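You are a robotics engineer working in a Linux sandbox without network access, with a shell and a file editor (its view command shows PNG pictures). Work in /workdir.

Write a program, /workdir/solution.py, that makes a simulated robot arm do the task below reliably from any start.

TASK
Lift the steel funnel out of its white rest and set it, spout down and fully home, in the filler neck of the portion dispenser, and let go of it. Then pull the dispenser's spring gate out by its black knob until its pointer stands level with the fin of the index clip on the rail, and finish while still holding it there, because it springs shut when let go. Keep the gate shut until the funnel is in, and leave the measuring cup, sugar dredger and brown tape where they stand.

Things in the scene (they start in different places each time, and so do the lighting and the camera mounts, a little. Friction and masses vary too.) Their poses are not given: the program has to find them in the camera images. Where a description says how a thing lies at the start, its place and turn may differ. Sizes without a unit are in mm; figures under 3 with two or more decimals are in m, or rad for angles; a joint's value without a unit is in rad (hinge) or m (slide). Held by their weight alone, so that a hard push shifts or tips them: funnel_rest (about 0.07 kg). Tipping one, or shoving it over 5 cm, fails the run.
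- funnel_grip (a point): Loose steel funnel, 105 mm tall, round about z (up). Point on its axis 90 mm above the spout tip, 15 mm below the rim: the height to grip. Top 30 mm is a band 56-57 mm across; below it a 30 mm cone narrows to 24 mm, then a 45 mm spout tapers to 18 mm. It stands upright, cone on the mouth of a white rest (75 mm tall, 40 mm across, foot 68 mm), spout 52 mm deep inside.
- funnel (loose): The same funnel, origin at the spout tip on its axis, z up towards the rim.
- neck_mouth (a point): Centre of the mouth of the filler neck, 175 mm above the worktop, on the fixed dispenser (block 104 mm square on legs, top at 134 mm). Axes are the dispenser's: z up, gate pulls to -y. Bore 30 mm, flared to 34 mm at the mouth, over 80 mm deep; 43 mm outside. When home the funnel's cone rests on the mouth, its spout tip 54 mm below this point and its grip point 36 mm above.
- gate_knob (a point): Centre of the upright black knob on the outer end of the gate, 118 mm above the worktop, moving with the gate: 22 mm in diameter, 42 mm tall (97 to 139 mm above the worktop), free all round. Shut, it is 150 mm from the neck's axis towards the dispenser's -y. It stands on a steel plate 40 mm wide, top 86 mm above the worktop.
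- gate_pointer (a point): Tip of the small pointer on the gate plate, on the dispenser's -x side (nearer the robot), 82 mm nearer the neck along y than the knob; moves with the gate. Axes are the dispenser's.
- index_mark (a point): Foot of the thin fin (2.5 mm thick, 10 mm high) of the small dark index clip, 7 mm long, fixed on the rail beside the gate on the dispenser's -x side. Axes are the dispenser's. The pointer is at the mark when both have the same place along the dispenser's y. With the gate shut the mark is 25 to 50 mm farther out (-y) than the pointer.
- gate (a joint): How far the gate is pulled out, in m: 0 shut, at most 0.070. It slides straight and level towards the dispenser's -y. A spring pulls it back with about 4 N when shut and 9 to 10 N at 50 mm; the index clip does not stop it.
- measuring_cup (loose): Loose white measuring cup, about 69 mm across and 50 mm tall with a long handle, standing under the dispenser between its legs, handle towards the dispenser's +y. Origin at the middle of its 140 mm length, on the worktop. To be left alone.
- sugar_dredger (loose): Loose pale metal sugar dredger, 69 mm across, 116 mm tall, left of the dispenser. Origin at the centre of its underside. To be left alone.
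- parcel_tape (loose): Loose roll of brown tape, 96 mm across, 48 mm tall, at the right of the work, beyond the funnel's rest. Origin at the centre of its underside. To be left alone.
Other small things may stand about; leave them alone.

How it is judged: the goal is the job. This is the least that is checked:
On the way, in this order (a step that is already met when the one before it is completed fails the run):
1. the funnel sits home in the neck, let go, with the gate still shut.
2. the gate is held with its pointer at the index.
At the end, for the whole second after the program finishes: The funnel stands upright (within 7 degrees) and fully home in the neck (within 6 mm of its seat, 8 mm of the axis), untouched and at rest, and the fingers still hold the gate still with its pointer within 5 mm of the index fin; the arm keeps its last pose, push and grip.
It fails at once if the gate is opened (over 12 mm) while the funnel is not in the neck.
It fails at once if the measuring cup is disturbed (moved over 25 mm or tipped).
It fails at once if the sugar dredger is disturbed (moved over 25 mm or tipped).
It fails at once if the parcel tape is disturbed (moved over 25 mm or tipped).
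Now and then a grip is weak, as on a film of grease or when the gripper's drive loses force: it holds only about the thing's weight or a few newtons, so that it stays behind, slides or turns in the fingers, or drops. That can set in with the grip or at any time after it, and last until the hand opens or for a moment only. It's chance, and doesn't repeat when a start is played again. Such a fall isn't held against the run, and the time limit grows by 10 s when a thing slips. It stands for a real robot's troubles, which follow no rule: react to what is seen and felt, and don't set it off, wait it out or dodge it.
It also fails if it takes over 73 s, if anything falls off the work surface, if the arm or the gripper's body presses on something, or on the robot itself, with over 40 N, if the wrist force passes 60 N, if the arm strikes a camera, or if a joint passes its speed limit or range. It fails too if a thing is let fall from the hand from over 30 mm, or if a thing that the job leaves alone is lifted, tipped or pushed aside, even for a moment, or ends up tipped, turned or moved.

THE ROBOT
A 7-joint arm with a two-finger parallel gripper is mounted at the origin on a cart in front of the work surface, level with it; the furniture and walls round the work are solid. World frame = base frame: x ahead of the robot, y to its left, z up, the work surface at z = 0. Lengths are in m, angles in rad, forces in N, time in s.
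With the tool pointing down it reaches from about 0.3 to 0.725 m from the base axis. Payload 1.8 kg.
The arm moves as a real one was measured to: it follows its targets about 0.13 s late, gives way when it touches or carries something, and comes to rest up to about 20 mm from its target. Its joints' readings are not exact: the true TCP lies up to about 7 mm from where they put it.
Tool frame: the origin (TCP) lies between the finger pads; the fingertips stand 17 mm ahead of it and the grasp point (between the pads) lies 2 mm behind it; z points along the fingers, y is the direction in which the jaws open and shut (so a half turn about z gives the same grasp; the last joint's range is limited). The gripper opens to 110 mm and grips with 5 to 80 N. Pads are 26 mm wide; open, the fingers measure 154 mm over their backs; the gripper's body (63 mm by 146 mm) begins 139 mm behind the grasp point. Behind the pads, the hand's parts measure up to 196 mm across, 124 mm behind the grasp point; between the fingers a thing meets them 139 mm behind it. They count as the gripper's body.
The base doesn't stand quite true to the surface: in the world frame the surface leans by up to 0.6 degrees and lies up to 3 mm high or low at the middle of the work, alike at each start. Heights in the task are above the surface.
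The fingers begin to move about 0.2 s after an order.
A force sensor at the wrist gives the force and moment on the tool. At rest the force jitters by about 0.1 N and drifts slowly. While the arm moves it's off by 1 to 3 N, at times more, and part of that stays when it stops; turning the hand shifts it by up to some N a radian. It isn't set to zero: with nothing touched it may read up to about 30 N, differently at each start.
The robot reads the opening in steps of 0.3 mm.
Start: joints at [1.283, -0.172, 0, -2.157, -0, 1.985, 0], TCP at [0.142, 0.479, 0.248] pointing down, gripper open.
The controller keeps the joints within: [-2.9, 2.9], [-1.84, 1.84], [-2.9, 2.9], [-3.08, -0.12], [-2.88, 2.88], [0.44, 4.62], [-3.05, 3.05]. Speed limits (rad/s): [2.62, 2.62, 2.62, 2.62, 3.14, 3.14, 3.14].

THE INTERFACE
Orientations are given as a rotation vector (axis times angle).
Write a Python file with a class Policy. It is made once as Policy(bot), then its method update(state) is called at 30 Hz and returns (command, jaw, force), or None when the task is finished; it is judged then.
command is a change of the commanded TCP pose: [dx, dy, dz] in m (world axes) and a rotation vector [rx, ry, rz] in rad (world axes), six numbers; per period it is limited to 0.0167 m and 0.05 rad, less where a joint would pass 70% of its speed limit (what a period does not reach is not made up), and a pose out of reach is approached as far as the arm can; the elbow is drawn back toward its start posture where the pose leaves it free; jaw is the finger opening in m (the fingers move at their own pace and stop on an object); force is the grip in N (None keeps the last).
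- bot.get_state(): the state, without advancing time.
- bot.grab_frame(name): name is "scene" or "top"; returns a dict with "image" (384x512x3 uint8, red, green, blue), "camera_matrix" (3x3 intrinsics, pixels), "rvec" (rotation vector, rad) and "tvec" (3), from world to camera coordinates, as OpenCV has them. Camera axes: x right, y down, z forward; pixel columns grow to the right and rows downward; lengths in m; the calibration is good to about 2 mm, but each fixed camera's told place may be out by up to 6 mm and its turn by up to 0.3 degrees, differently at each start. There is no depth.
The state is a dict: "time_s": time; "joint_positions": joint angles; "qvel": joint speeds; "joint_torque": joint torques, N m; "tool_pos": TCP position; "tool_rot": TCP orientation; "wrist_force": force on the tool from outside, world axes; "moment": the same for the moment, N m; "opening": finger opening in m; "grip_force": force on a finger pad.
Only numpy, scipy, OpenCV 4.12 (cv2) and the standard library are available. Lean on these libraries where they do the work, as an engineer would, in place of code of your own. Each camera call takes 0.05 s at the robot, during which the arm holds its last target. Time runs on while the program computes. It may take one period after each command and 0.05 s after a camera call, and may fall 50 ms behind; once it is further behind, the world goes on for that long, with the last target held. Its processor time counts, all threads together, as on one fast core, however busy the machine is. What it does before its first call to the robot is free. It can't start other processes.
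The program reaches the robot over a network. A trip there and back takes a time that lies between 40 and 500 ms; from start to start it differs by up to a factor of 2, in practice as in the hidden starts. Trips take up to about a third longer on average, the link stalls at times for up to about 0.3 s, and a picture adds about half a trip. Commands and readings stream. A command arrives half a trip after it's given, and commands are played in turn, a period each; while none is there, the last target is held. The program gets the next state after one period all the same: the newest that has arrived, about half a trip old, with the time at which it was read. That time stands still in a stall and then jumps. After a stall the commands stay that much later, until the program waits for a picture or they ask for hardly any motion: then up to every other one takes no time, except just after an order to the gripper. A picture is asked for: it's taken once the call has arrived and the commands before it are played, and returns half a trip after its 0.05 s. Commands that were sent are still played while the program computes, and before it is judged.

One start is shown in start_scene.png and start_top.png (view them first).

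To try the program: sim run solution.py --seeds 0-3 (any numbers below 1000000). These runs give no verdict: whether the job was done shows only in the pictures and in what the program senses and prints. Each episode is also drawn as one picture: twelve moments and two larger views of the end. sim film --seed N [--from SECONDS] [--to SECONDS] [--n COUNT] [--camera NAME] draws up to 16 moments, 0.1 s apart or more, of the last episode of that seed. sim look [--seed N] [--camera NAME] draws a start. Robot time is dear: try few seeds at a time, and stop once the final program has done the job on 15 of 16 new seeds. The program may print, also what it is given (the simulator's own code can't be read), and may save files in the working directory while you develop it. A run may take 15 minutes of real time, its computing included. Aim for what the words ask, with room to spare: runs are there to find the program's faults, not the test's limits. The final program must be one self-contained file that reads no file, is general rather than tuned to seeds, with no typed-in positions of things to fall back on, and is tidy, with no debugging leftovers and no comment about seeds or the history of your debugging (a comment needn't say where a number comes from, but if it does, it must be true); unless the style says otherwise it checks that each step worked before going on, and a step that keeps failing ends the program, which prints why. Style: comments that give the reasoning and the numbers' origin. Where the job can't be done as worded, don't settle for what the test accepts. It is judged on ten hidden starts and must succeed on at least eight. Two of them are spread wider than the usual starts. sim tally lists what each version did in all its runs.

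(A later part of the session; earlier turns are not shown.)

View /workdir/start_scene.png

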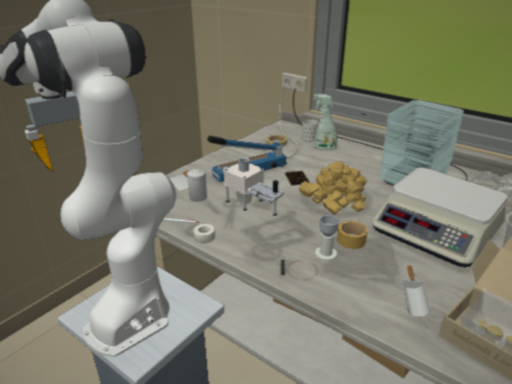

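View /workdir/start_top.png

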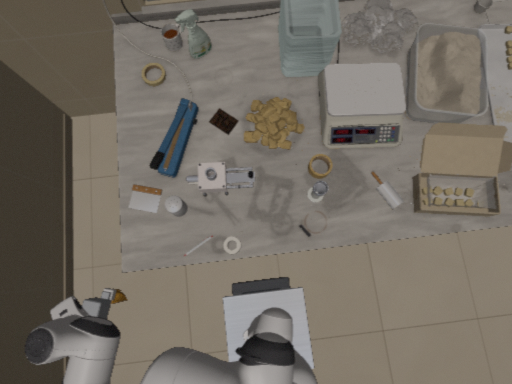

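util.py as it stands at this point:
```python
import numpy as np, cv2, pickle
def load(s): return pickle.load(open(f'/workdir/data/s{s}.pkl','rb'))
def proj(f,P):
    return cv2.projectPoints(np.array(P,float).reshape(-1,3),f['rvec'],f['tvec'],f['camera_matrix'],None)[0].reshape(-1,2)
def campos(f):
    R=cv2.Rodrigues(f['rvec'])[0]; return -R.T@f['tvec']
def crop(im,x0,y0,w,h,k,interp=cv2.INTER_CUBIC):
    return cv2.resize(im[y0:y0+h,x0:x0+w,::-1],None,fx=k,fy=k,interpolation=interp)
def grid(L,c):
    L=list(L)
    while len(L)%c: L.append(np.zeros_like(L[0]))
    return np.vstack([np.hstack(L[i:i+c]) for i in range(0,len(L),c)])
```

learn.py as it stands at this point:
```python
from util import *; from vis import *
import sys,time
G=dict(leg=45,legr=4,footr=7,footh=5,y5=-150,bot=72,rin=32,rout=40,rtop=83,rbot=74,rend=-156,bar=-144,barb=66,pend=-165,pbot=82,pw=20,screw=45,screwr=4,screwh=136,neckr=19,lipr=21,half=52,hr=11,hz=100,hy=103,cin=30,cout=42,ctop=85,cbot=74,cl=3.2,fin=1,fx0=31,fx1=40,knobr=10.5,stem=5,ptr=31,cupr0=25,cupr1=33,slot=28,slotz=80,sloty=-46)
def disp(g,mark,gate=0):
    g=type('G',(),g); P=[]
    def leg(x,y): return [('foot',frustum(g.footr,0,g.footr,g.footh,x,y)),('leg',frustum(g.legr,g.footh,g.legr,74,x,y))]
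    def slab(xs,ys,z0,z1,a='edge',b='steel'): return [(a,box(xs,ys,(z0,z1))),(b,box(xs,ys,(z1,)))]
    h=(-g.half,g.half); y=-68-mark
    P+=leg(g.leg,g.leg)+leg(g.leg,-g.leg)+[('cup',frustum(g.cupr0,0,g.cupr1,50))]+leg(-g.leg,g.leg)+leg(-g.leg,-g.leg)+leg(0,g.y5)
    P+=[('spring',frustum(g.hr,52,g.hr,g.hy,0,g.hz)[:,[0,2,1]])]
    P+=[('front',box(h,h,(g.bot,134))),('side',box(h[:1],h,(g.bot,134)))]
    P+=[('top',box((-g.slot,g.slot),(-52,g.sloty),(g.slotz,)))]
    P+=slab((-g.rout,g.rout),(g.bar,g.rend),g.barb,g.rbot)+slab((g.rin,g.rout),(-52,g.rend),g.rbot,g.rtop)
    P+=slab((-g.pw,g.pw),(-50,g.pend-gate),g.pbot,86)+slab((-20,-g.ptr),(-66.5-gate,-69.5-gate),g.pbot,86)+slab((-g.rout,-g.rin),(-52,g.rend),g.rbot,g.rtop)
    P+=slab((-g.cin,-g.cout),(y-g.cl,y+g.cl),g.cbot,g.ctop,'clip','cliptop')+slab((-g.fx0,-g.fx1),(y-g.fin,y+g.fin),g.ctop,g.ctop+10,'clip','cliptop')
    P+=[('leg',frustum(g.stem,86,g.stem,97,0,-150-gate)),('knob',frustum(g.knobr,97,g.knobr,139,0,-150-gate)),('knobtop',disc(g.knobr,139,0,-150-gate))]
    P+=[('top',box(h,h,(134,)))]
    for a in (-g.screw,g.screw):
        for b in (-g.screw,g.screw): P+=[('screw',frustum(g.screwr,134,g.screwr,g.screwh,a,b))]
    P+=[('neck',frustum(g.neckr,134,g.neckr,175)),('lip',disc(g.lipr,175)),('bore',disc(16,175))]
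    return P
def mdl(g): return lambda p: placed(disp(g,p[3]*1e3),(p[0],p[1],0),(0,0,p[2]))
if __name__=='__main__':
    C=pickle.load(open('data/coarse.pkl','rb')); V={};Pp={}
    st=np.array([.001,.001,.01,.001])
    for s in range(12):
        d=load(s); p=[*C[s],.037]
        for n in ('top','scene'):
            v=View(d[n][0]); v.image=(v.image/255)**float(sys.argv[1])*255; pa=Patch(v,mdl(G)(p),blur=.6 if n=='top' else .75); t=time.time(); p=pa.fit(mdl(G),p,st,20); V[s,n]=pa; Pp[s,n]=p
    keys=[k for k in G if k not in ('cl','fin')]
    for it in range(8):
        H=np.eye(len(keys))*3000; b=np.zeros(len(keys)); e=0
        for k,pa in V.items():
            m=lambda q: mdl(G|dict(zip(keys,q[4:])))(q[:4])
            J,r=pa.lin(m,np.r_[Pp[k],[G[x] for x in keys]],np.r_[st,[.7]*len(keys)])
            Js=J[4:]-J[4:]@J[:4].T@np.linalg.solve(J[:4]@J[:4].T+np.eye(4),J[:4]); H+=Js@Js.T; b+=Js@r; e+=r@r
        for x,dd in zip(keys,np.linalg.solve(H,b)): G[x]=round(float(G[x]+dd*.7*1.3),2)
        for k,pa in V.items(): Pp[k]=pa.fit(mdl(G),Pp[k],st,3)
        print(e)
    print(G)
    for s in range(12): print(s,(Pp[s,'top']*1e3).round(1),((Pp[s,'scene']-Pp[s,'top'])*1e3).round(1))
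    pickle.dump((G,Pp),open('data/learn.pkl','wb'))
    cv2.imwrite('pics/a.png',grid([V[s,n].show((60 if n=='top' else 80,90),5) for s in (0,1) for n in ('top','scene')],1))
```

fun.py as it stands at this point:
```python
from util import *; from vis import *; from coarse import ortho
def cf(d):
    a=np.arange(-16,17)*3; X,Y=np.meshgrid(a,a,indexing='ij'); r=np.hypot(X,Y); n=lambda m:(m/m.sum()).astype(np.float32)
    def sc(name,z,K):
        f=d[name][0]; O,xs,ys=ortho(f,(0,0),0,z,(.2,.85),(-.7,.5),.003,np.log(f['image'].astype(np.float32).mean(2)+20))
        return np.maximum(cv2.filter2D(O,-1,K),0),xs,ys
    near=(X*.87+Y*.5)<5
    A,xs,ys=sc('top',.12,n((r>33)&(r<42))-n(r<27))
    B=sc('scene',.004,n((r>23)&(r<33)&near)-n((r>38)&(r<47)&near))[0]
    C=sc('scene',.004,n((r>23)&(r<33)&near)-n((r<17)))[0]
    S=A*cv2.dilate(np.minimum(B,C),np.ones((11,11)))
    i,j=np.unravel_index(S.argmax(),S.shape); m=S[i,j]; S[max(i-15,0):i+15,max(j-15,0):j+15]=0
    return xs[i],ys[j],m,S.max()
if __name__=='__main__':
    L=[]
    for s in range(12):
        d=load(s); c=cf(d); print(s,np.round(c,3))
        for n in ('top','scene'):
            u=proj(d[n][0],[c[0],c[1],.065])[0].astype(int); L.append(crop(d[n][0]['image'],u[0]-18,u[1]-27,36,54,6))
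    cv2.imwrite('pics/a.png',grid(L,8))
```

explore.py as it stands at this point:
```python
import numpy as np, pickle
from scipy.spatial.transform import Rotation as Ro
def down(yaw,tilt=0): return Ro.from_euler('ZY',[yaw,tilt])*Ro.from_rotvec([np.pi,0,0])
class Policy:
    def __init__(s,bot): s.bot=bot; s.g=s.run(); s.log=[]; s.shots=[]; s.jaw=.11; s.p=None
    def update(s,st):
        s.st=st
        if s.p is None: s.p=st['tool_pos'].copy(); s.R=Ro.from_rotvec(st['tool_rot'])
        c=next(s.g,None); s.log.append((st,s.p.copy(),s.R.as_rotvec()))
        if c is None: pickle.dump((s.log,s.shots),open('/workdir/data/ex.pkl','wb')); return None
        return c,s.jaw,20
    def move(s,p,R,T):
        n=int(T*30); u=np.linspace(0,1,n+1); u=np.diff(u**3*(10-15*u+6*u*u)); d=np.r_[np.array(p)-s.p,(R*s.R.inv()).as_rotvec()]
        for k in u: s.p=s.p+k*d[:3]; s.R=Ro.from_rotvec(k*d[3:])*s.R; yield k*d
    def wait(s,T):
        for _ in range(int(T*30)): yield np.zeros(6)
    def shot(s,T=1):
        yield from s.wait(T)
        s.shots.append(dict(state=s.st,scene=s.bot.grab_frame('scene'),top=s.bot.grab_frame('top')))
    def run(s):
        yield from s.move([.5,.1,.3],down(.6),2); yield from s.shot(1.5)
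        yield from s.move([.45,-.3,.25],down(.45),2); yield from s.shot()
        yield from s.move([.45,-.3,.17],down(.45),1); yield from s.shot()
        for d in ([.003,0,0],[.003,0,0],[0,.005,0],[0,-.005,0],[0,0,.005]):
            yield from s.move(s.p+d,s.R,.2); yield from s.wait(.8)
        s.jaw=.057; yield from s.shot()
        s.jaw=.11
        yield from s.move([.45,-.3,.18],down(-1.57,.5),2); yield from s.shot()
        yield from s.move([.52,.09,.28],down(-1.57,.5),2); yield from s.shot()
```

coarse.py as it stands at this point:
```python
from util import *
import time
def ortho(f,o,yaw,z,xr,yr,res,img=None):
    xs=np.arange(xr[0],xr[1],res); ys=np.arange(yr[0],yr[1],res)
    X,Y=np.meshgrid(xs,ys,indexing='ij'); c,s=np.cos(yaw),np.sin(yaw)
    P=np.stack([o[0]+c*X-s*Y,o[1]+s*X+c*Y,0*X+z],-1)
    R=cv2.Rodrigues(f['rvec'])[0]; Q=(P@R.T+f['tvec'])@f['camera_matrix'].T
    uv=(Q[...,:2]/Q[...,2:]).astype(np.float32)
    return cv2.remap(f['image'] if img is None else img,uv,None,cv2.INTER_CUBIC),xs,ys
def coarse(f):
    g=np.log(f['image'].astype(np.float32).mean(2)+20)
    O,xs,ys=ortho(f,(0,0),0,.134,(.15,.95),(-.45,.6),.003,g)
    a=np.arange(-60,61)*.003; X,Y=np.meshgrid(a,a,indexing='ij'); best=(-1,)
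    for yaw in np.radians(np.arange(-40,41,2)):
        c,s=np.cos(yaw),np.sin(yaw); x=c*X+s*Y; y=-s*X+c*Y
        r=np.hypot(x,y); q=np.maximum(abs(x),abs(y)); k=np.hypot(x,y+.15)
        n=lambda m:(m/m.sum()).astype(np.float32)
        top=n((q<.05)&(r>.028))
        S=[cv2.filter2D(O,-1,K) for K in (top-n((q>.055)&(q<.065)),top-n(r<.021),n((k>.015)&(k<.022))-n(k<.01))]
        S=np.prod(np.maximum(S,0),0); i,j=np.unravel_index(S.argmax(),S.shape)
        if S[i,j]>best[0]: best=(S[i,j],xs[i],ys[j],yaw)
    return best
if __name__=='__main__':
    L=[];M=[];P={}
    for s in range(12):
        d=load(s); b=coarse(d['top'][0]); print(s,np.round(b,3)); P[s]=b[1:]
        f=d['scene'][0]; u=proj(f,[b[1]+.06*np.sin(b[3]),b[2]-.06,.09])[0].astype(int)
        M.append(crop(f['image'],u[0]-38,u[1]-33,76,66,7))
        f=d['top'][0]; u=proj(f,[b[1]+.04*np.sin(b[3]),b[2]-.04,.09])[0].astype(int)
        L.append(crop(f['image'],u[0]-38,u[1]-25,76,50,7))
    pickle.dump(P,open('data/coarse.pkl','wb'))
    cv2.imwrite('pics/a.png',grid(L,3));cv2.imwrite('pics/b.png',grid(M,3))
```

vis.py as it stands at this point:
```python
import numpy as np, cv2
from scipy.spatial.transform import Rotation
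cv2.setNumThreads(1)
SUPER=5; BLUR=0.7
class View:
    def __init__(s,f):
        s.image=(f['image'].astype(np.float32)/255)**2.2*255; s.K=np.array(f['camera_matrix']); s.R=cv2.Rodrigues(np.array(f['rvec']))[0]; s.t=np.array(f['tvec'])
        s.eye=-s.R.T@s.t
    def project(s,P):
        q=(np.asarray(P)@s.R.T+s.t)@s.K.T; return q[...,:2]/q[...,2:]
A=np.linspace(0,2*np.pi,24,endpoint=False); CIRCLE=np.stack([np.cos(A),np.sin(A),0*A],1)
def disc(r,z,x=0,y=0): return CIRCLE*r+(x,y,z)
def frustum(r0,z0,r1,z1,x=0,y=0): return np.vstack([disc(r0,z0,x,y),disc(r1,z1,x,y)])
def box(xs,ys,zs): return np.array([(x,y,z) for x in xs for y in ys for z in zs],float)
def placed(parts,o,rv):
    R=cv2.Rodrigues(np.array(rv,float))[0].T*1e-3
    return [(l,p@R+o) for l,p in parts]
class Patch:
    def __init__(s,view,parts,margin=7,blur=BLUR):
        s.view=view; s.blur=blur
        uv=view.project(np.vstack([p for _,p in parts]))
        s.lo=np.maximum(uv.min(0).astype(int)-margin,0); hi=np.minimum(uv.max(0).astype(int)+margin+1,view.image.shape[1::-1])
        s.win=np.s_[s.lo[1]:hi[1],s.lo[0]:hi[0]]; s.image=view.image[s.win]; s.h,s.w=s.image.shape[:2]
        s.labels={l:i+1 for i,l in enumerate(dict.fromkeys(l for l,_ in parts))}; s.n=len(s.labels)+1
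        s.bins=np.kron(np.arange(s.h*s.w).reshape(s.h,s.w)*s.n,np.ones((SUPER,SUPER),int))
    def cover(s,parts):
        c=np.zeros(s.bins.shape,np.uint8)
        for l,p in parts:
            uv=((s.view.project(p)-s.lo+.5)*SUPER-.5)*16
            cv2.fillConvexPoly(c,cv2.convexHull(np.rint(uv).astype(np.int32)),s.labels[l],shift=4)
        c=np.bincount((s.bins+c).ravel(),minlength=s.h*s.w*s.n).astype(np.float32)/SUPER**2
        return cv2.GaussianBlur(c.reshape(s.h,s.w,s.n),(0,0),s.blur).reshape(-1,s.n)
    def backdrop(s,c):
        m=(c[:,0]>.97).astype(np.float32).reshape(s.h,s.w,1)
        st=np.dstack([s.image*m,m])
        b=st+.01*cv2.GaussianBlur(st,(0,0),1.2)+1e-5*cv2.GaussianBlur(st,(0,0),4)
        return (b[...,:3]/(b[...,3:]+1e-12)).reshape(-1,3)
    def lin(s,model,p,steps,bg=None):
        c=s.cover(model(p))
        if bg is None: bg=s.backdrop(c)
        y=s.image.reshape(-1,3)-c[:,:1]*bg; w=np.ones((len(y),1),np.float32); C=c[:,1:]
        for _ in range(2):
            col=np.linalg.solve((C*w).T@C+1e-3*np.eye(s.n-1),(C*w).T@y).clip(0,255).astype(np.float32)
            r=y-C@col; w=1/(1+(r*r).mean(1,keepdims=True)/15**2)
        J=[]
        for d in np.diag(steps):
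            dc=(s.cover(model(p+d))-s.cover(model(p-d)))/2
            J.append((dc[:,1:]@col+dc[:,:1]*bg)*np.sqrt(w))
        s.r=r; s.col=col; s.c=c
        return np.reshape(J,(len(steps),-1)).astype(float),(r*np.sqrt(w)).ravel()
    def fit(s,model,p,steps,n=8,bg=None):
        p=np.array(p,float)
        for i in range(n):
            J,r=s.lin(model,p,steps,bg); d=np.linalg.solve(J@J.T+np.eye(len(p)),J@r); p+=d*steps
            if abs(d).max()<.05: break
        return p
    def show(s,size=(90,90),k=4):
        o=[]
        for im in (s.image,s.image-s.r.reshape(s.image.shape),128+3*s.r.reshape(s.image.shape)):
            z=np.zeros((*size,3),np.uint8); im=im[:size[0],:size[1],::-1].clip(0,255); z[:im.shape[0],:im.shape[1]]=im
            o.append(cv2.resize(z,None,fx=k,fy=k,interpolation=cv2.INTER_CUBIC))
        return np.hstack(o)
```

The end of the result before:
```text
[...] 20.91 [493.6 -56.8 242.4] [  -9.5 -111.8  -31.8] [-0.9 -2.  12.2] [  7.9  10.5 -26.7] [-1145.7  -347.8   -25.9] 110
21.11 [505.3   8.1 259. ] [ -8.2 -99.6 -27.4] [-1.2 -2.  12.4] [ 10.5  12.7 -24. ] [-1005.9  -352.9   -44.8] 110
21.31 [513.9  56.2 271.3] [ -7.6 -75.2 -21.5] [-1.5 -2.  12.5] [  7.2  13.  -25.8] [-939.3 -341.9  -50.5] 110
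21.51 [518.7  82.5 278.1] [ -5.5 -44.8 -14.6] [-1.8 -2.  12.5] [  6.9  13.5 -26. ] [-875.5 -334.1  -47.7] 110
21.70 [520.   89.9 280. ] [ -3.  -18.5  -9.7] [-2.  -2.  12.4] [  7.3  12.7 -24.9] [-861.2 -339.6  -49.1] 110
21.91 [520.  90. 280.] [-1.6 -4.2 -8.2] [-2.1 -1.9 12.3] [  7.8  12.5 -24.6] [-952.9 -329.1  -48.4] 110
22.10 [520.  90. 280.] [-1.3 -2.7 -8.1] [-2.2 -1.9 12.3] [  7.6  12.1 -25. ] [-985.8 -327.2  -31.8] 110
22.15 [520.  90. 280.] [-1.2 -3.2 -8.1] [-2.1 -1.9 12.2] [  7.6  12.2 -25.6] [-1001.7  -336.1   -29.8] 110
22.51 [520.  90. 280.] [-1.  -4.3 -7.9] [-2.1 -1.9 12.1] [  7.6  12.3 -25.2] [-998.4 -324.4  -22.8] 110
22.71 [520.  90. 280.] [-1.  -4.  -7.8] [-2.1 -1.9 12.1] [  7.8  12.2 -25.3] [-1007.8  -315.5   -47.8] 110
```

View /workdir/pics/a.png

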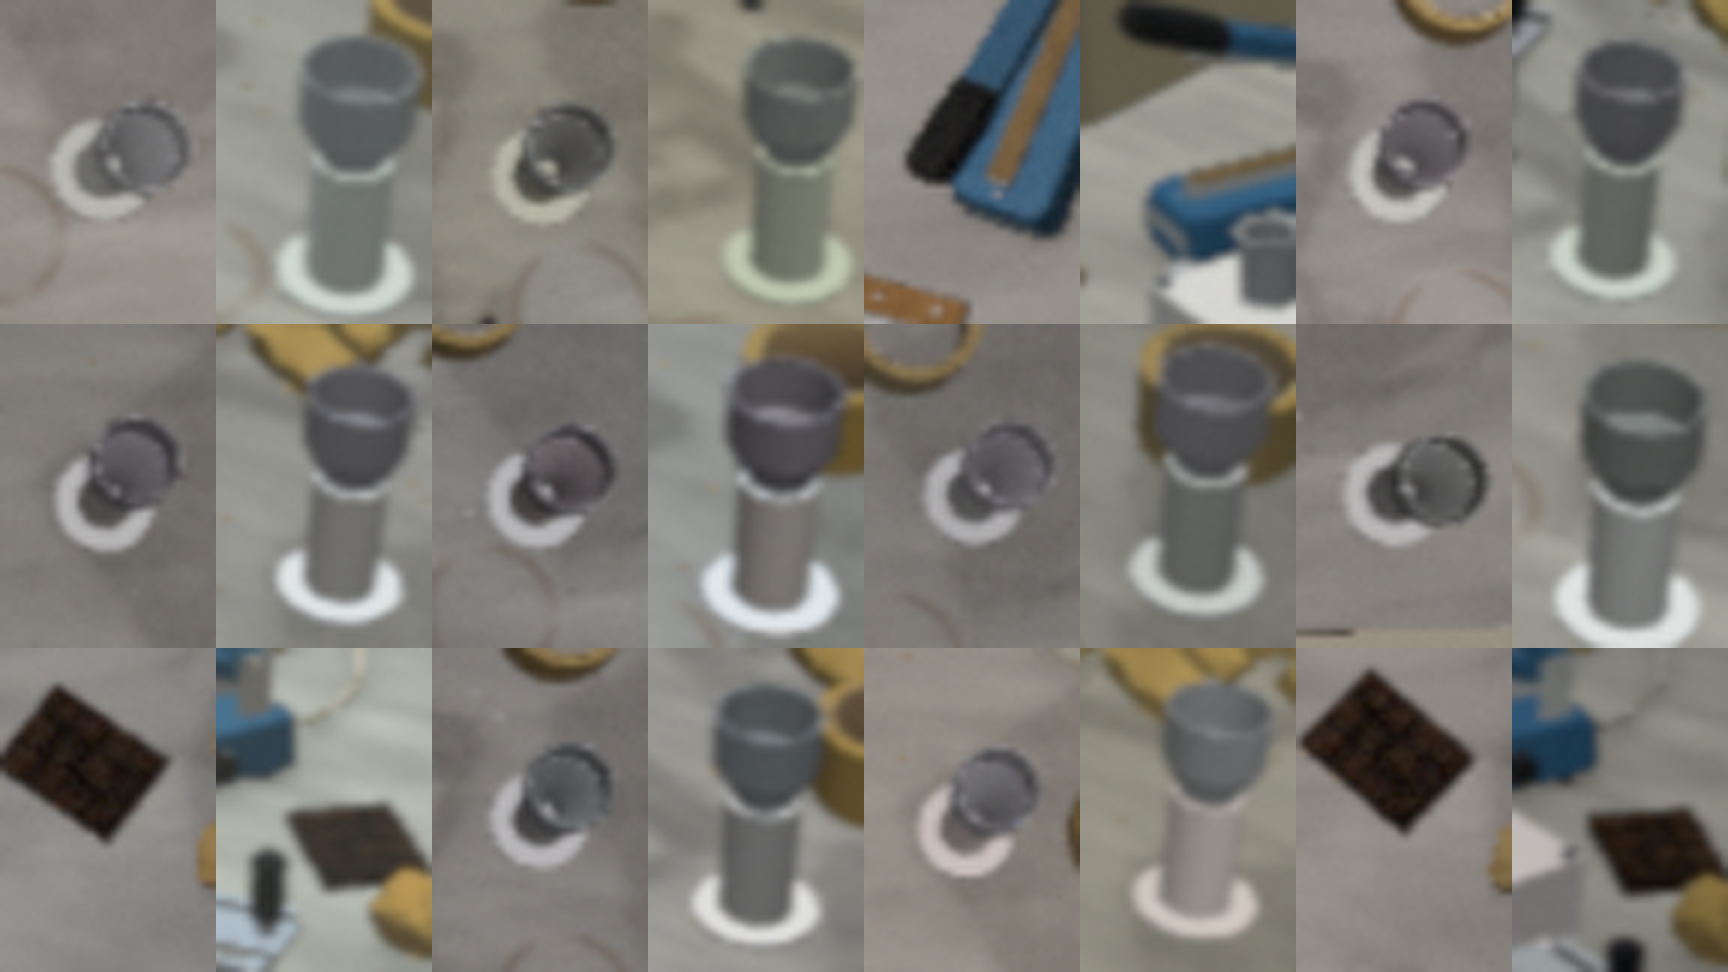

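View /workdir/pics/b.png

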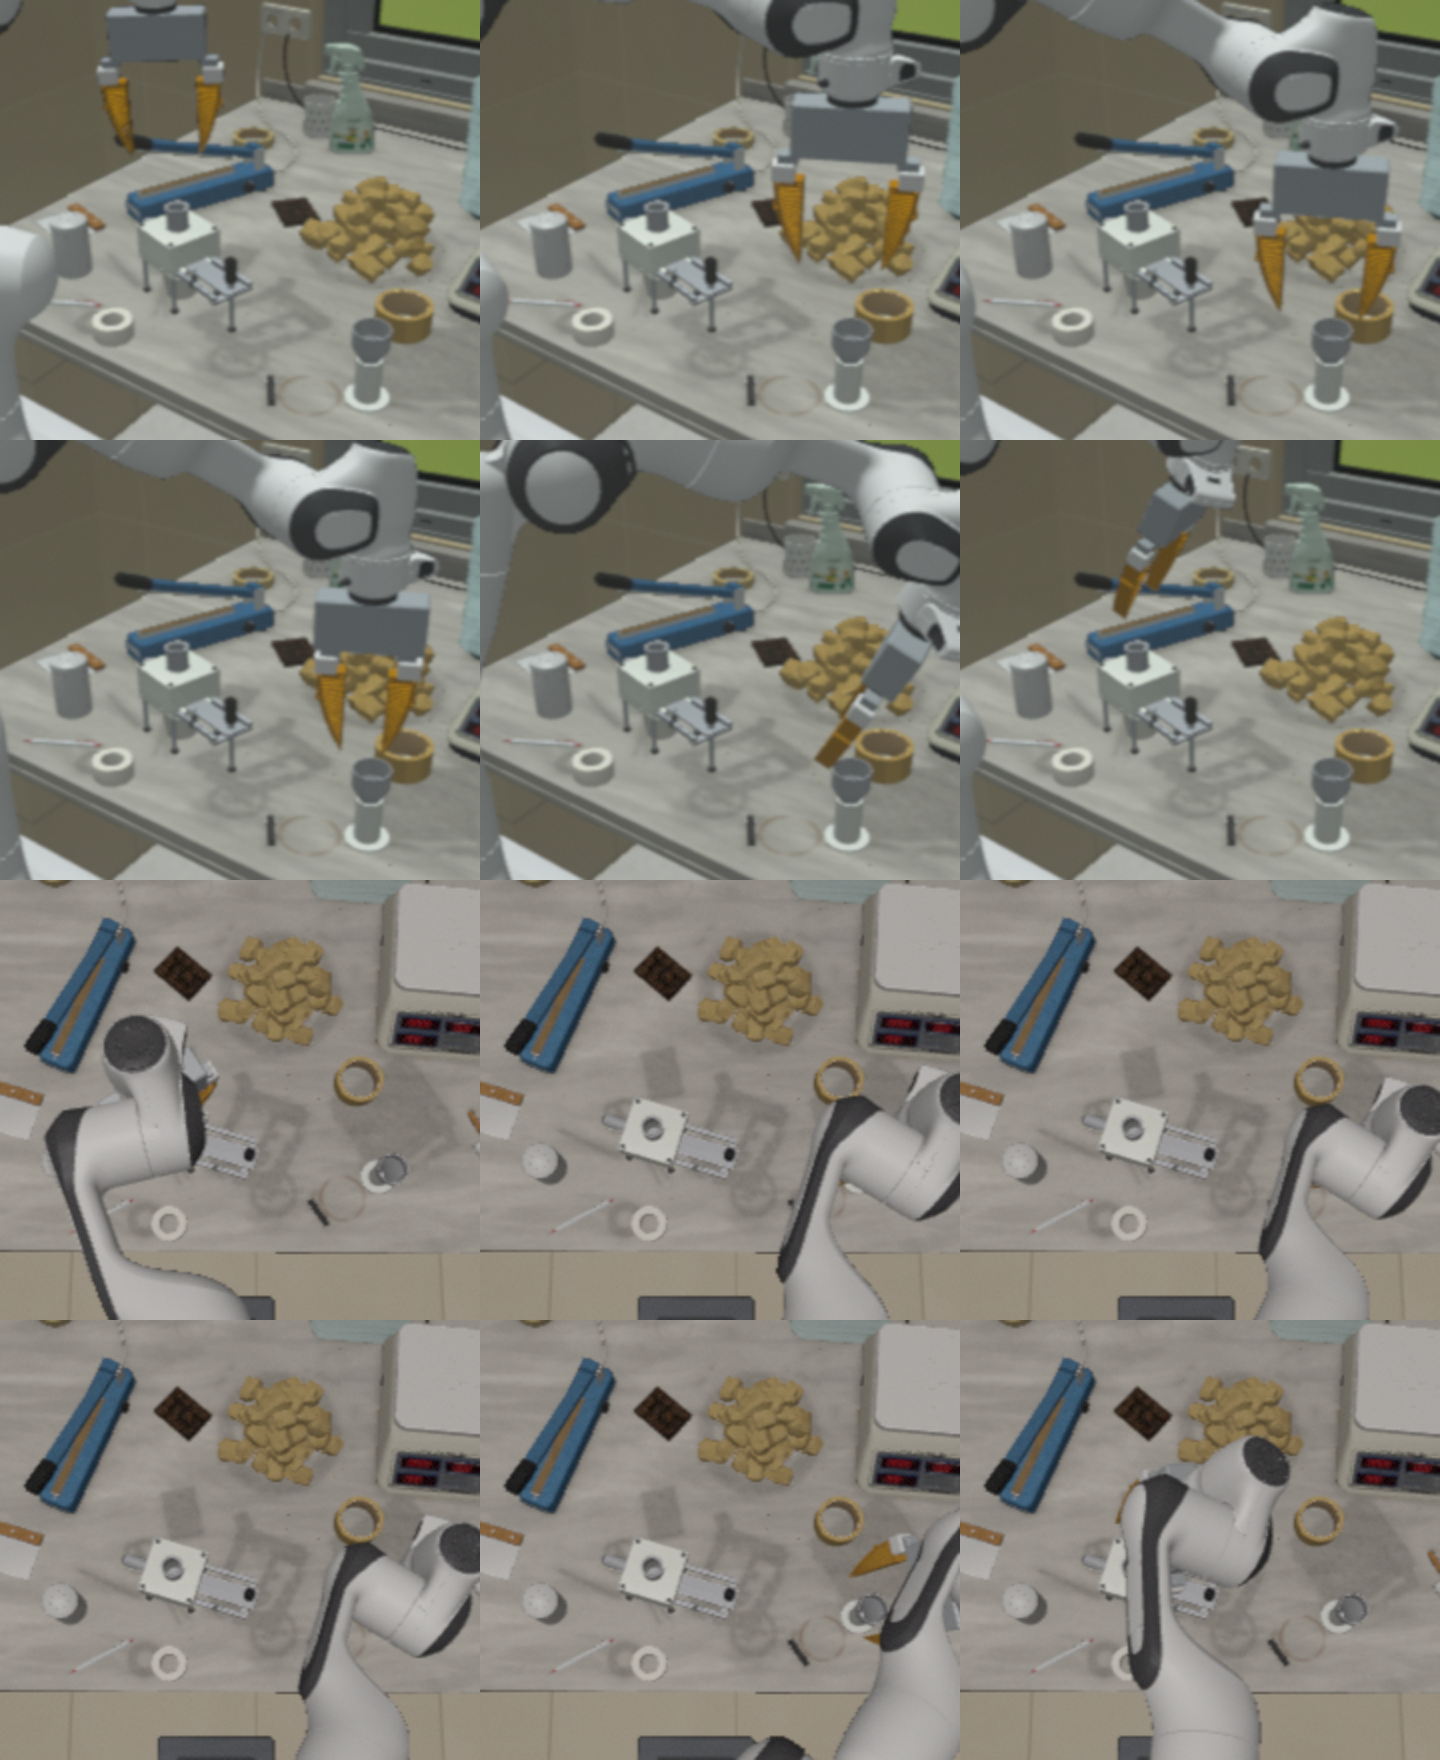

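```bash
cd /workdir; cat > learn2.py <<'E'
from util import *; from vis import *
import learn
np.set_printoptions(precision=1,suppress=True,linewidth=200)
def joint(G,V,Pp,mdl,st,n=8):
    keys=list(G); m=len(st)
    for it in range(n):
        for k,(pa,bg) in V.items(): Pp[k]=pa.fit(mdl(G,k),Pp[k],st,20 if it==0 else 4,bg)
        H=np.eye(len(keys))*100; b=np.zeros(len(keys)); e=0
        for k,(pa,bg) in V.items():
            J,r=pa.lin(lambda q: mdl(dict(zip(keys,q[m:])),k)(q[:m]),np.r_[Pp[k],[G[x] for x in keys]],np.r_[st,[.7]*len(keys)],bg)
            Js=J[m:]-J[m:]@J[:m].T@np.linalg.solve(J[:m]@J[:m].T+np.eye(m),J[:m]); H+=Js@Js.T; b+=Js@r; e+=r@r
        for x,dd in zip(keys,np.linalg.solve(H,b)): G[x]=round(float(G[x]+dd*.7*1.2),2)
    print(e,G)
def shades(ps): print({l:round(float(np.median([p.col[i-1].mean()/np.median(p.image) for p in ps])),2) for l,i in ps[0].labels.items()})
F=dict(fr=34,fh=4,tr=20,th=75,r=28,cr=12,rim=128,band=98,ri=26,rr=28.5,ir=22,iz=96)
def fun(g,eye):
    g=type('G',(),g); e=eye[:2]/eye[2]*(g.rim-g.iz)
    a=disc(g.ri,0)[:,:2].astype(np.float32); _,lens=cv2.intersectConvexConvex(a,(a+e).astype(np.float32)); lens=lens.reshape(-1,2)
    return [('tube',frustum(g.fr,0,g.fr,g.fh)),('white',disc(g.fr,g.fh)),('tube',frustum(g.tr,g.fh,g.tr,g.th)),('white',disc(g.tr,g.th)),('cone',frustum(g.cr+3.7,75,g.r,g.band)),('band',frustum(g.r,g.band,g.rr,g.rim)),('rim',disc(g.rr,g.rim)),('wall',disc(g.ri,g.rim)),('bowl',np.c_[lens,np.full(len(lens),g.rim)])]
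H=dict(tip=2,mid=14,midz=-35,base=22,bz=-90,w=13,b0=-92,b1=-115,bi=8,bo=40,bw=14,s1=-141,si=15,so=38,sw=10,top=-215,bx=31.5,by=73)
def hand(g,o):
    g=type('G',(),g); P=[]
    for s in (-1,1):
        Y=lambda *a:[s*(o/2+v) for v in a]
        prof=[(0,17),(g.tip,17),(g.mid,g.midz),(g.base,g.bz),(0,g.bz)]
        P+=[('finger',np.array([(x,s*(o/2+y),z) for x in (-g.w,g.w) for y,z in prof])),('ribs',np.array([(-g.w,s*(o/2+y),z) for y,z in prof]))]
        P+=[('mount',box((-g.bw,g.bw),Y(g.bi,g.bo),(g.b0,g.b1))),('mounttop',box((-g.bw,g.bw),Y(g.bi,g.bo),(g.b1,))),('slide',box((-g.sw,g.sw),Y(g.si,g.so),(g.b1,g.s1)))]
    return P+[('body',box((-g.bx,g.bx),(-g.by,g.by),(-141,g.top))),('bodytop',box((-g.bx,g.bx),(-g.by,g.by),(g.top,)))]
if __name__=='__main__':
    I={0:(.44,-.316),1:(.482,-.214),3:(.509,-.214),4:(.569,-.265),5:(.47,-.28),6:(.509,-.298),7:(.38,-.358),9:(.521,-.22),10:(.578,-.268)}
    V={};Pp={}
    md=lambda g,k: lambda p: placed(fun(g,EY[k]-(p[0],p[1],.128)),(p[0],p[1],0),(0,0,0)); EY={}
    G,PD=pickle.load(open('data/learn.pkl','rb'))
    for s,p in I.items():
        for n in ('top','scene'):
            v=View(load(s)[n][0]); k=s,n; EY[k]=v.eye; p0=np.array(p)+(.004,-.004) if n=='top' else Pp[s,'top']+(PD[k]-PD[s,'top'])[:2]
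            V[k]=Patch(v,md(F,k)(p0),blur=.6 if n=='top' else .75),None; Pp[k]=V[k][0].fit(md(F,k),p0,np.array([.001,.001]),20)
    joint(F,V,Pp,md,np.array([.001,.001]))
    for s in I: print(s,Pp[s,'top']*1e3,(Pp[s,'scene']-Pp[s,'top'])*1e3,(Pp[s,'scene']-Pp[s,'top']-(PD[s,'scene']-PD[s,'top'])[:2])*1e3)
    for n in ('top','scene'): 
        shades([V[s,n][0] for s in I]); ps=[]
        for s in I:
            pa=Patch(View(load(s)[n][0]),learn.mdl(G)(PD[s,n])); pa.lin(learn.mdl(G),PD[s,n],np.ones(4)*.001); ps.append(pa)
        shades(ps)
    cv2.imwrite('pics/a.png',grid([V[s,n][0].show((65,45),5) for s in (0,1,6) for n in ('top','scene')],2))
    log,sh=pickle.load(open('data/ex.pkl','rb')); V={};Pp={}
    md=lambda g,k: lambda p: placed(hand(g,sh[k]['state']['opening']*1e3),sh[k]['state']['tool_pos']+(-.5*p[0],.87*p[0],p[1]),sh[k]['state']['tool_rot'])
    B=View(load(0)['scene'][0])
    for k in range(4):
        pa=Patch(View(sh[k]['scene']),md(H,k)((0,0)),blur=.75); V[k]=pa,B.image[pa.win].reshape(-1,3); Pp[k]=np.zeros(2)
    joint(H,V,Pp,md,np.array([.001,.001]),25); print([p*1e3 for p in Pp.values()]); shades([v[0] for v in V.values()])
    cv2.imwrite('pics/b.png',grid([V[k][0].show((110,100),4) for k in (0,2,3)],1))
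E
sed -i 's|for im in (s.image,s.image-s.r.reshape(s.image.shape),|gm=lambda a:(a.clip(0,255)/255)**(1/2.2)*255\n        for im in (gm(s.image),gm(s.image-s.r.reshape(s.image.shape)),|' vis.py
OMP_NUM_THREADS=1 python3 learn2.py
```

View /workdir/pics/a.png

View /workdir/pics/b.png

```text
570011.7 {'fr': 33.32, 'fh': 3.38, 'tr': 19.59, 'th': 74.62, 'r': 28.03, 'cr': 13.26, 'rim': 125.83, 'band': 96.79, 'ri': 26.12, 'rr': 27.91, 'ir': 22.0, 'iz': 96.27}
0 [ 446.1 -323.1] [-3.7 -2.1] [-3.5 -2.5]
1 [ 488.1 -219.4] [ 5.6 -6.9] [-2.9 -2.4]
3 [ 514.9 -217.6] [-1.8  6.5] [1.  1.6]
4 [ 574.6 -269.1] [-0.1 -4.5] [ 2.1 -1.9]
5 [ 475.8 -287.5] [-2.3  0.5] [ 3.8 -0.5]
6 [ 516.6 -306.7] [ 7.9 10.8] [-3.6 -3.2]
7 [ 381.7 -362.9] [-4.7 -1.1] [-4.9  1.4]
9 [ 530.  -224.8] [-5.9  4.9] [-1.4 -1.6]
10 [ 582.7 -270.3] [8.6 1.6] [-0.4 -2.9]
{'tube': 0.41, 'white': 2.45, 'cone': 0.0, 'band': 0.24, 'rim': 1.24, 'wall': 0.2, 'bowl': 0.55}
{'foot': 0.0, 'leg': 0.24, 'cup': 0.0, 'spring': 0.92, 'front': 0.0, 'side': 0.3, 'top': 1.79, 'edge': 0.06, 'steel': 1.07, 'clip': 0.0, 'cliptop': 0.39, 'knob': 0.0, 'knobtop': 0.0, 'screw': 0.01, 'neck': 0.0, 'lip': 1.2, 'bore': 0.36}
{'tube': 0.65, 'white': 3.34, 'cone': 0.25, 'band': 0.32, 'rim': 1.16, 'wall': 0.37, 'bowl': 1.31}
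{'foot': 0.0, 'leg': 0.31, 'cup': 0.44, 'spring': 0.85, 'front': 0.49, 'side': 0.52, 'top': 2.24, 'edge': 0.35, 'steel': 1.2, 'clip': 0.14, 'cliptop': 0.62, 'knob': 0.0, 'knobtop': 0.08, 'screw': 0.0, 'neck': 0.29, 'lip': 1.22, 'bore': 0.44}
2.595715e+06 {'tip': 7.85, 'mid': 31.24, 'midz': -39.53, 'base': 42.87, 'bz': -103.77, 'w': 11.16, 'b0': -110.69, 'b1': -114.28, 'bi': 11.8, 'bo': 41.27, 'bw': 38.99, 's1': -141.68, 'si': 20.81, 'so': 43.99, 'sw': 0.89, 'top': -210.64, 'bx': 26.08, 'by': 72.95}
[array([-4.7,  2.6]), array([-3.7,  0.1]), array([-2.9, -0.7]), array([-3.1, -1. ])]
{'finger': 0.98, 'ribs': 0.65, 'mount': 0.62, 'mounttop': 1.04, 'slide': 1.97, 'body': 0.57, 'bodytop': 1.55}
```

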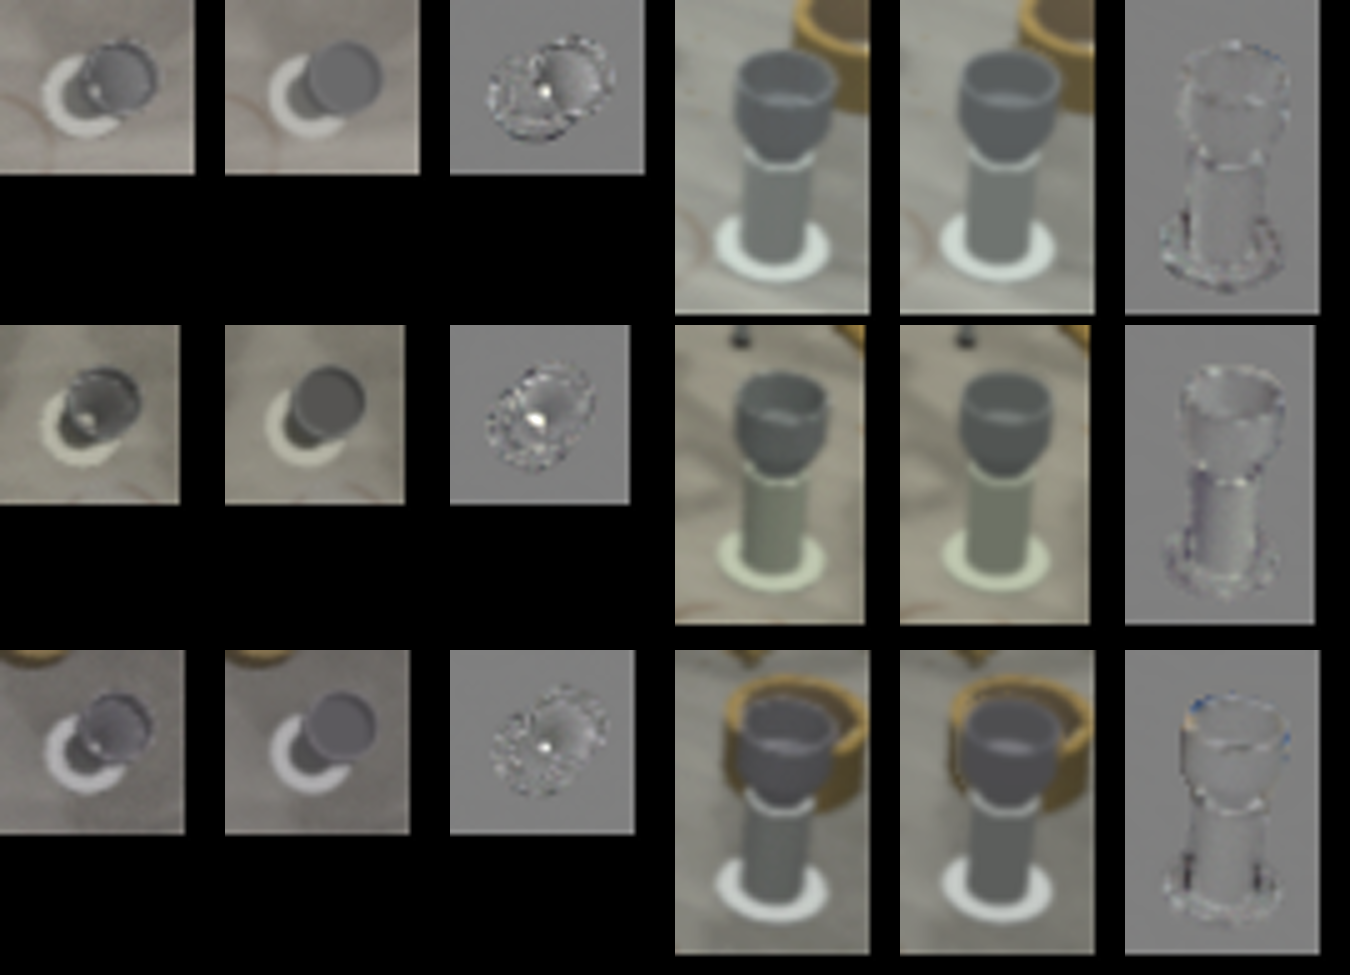

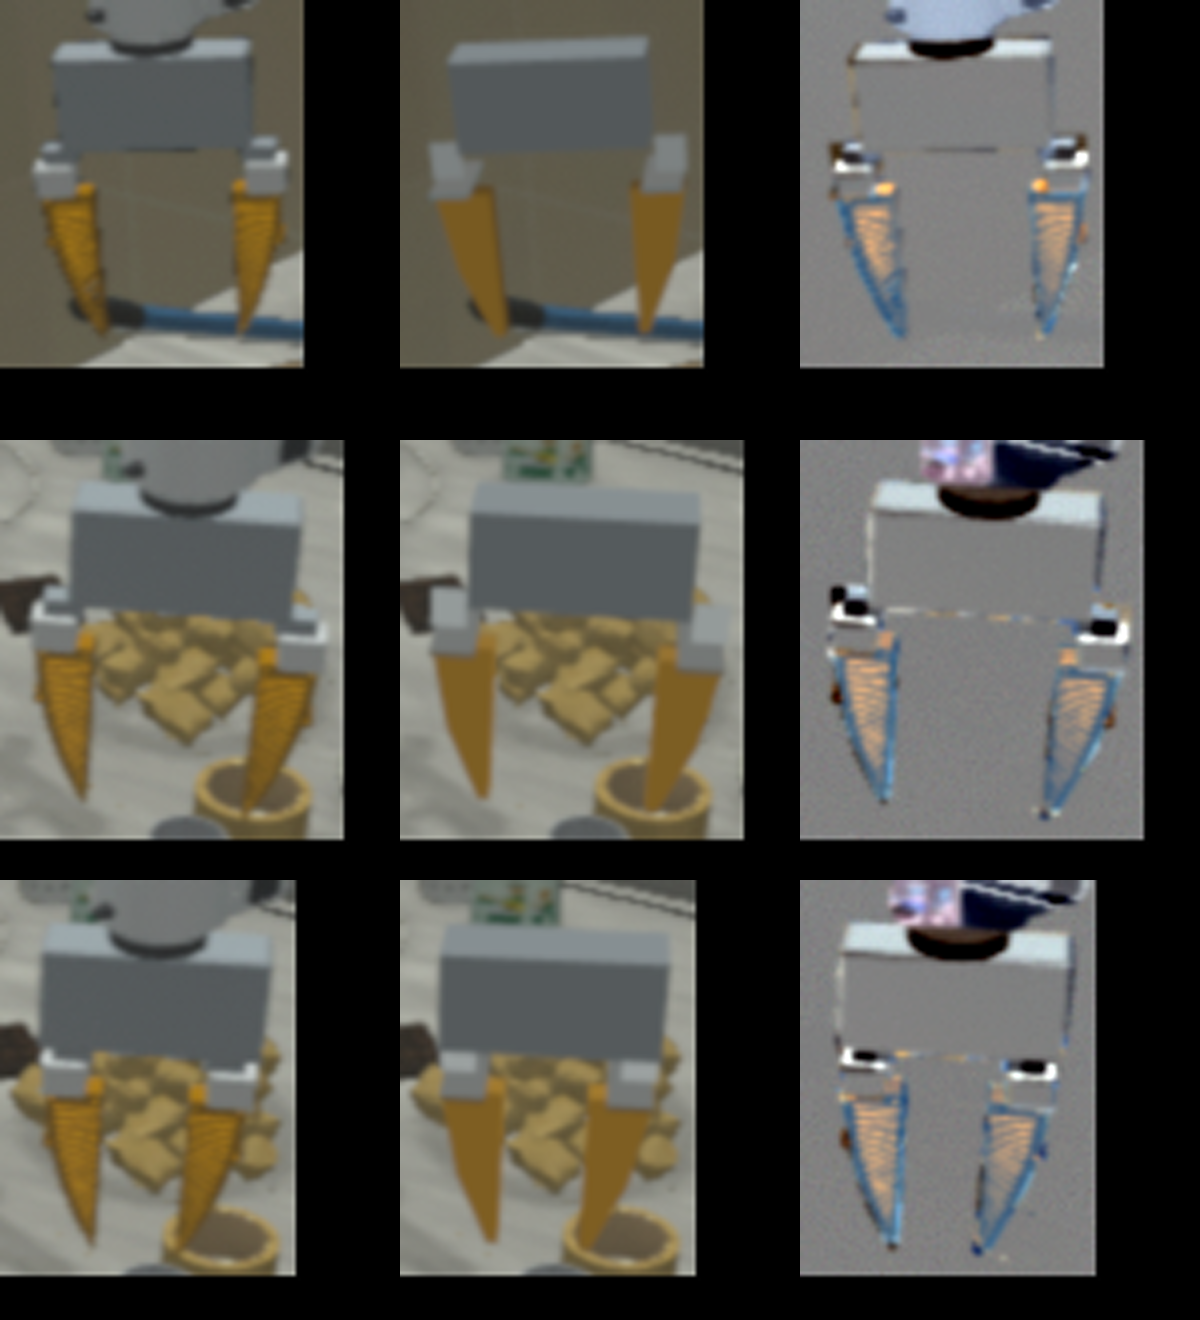

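```bash
cd /workdir; python3 - <<'E'
import re
s=open('learn2.py').read()
s=re.sub(r"H=dict\(.*\n","H=dict(tip=3,mid=29,midz=-40,base=41,bz=-103,w=11,b0=-107,b1=-128,bi=12,bo=43,bw=16,s1=-139,si=17,so=37,sw=9,top=-210,bx=30,by=73,fl=32,wt=8)\n",s,count=1)
s=s.replace("(x,s*(o/2+y),z) for x in (-g.w,g.w)","(x*(g.wt if z>0 else g.w),s*(o/2+y),z) for x in (-1,1)").replace("(-g.w,s*(o/2+y),z) for y,z in prof]","(-g.w,s*(o/2+y),z) for y,z in [(4,-10),(g.mid-6,g.midz),(g.base-5,g.bz),(4,g.bz)]]")
s=s.replace("(g.top,)))]","(g.top,))),('flange',frustum(g.fl,g.top,g.fl,g.top-10))]").replace("fit(mdl(G,k),Pp[k],st,20","fit(mdl(G,k),Pp[k],st,20").replace("np.eye(len(keys))*100","np.eye(len(keys))*3000")
open('learn2.py','w').write(s)
E
OMP_NUM_THREADS=1 python3 learn2.py | tail -3
```

View /workdir/pics/b.png

```text
1.7902008e+06 {'tip': 7.44, 'mid': 29.59, 'midz': -41.11, 'base': 40.27, 'bz': -95.66, 'w': 16.96, 'b0': -102.3, 'b1': -124.17, 'bi': 12.77, 'bo': 42.64, 'bw': 15.38, 's1': -134.08, 'si': 8.44, 'so': 35.55, 'sw': 9.25, 'top': -211.4, 'bx': 24.62, 'by': 72.81, 'fl': 32.14, 'wt': 11.8}
[array([-5.7,  2.2]), array([-3.6, -0.7]), array([-2.9, -1.1]), array([-3.2, -1. ])]
{'finger': 0.5, 'ribs': 0.77, 'mount': 1.05, 'mounttop': 3.54, 'slide': 0.89, 'body': 0.58, 'bodytop': 2.18, 'flange': 0.77}
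```

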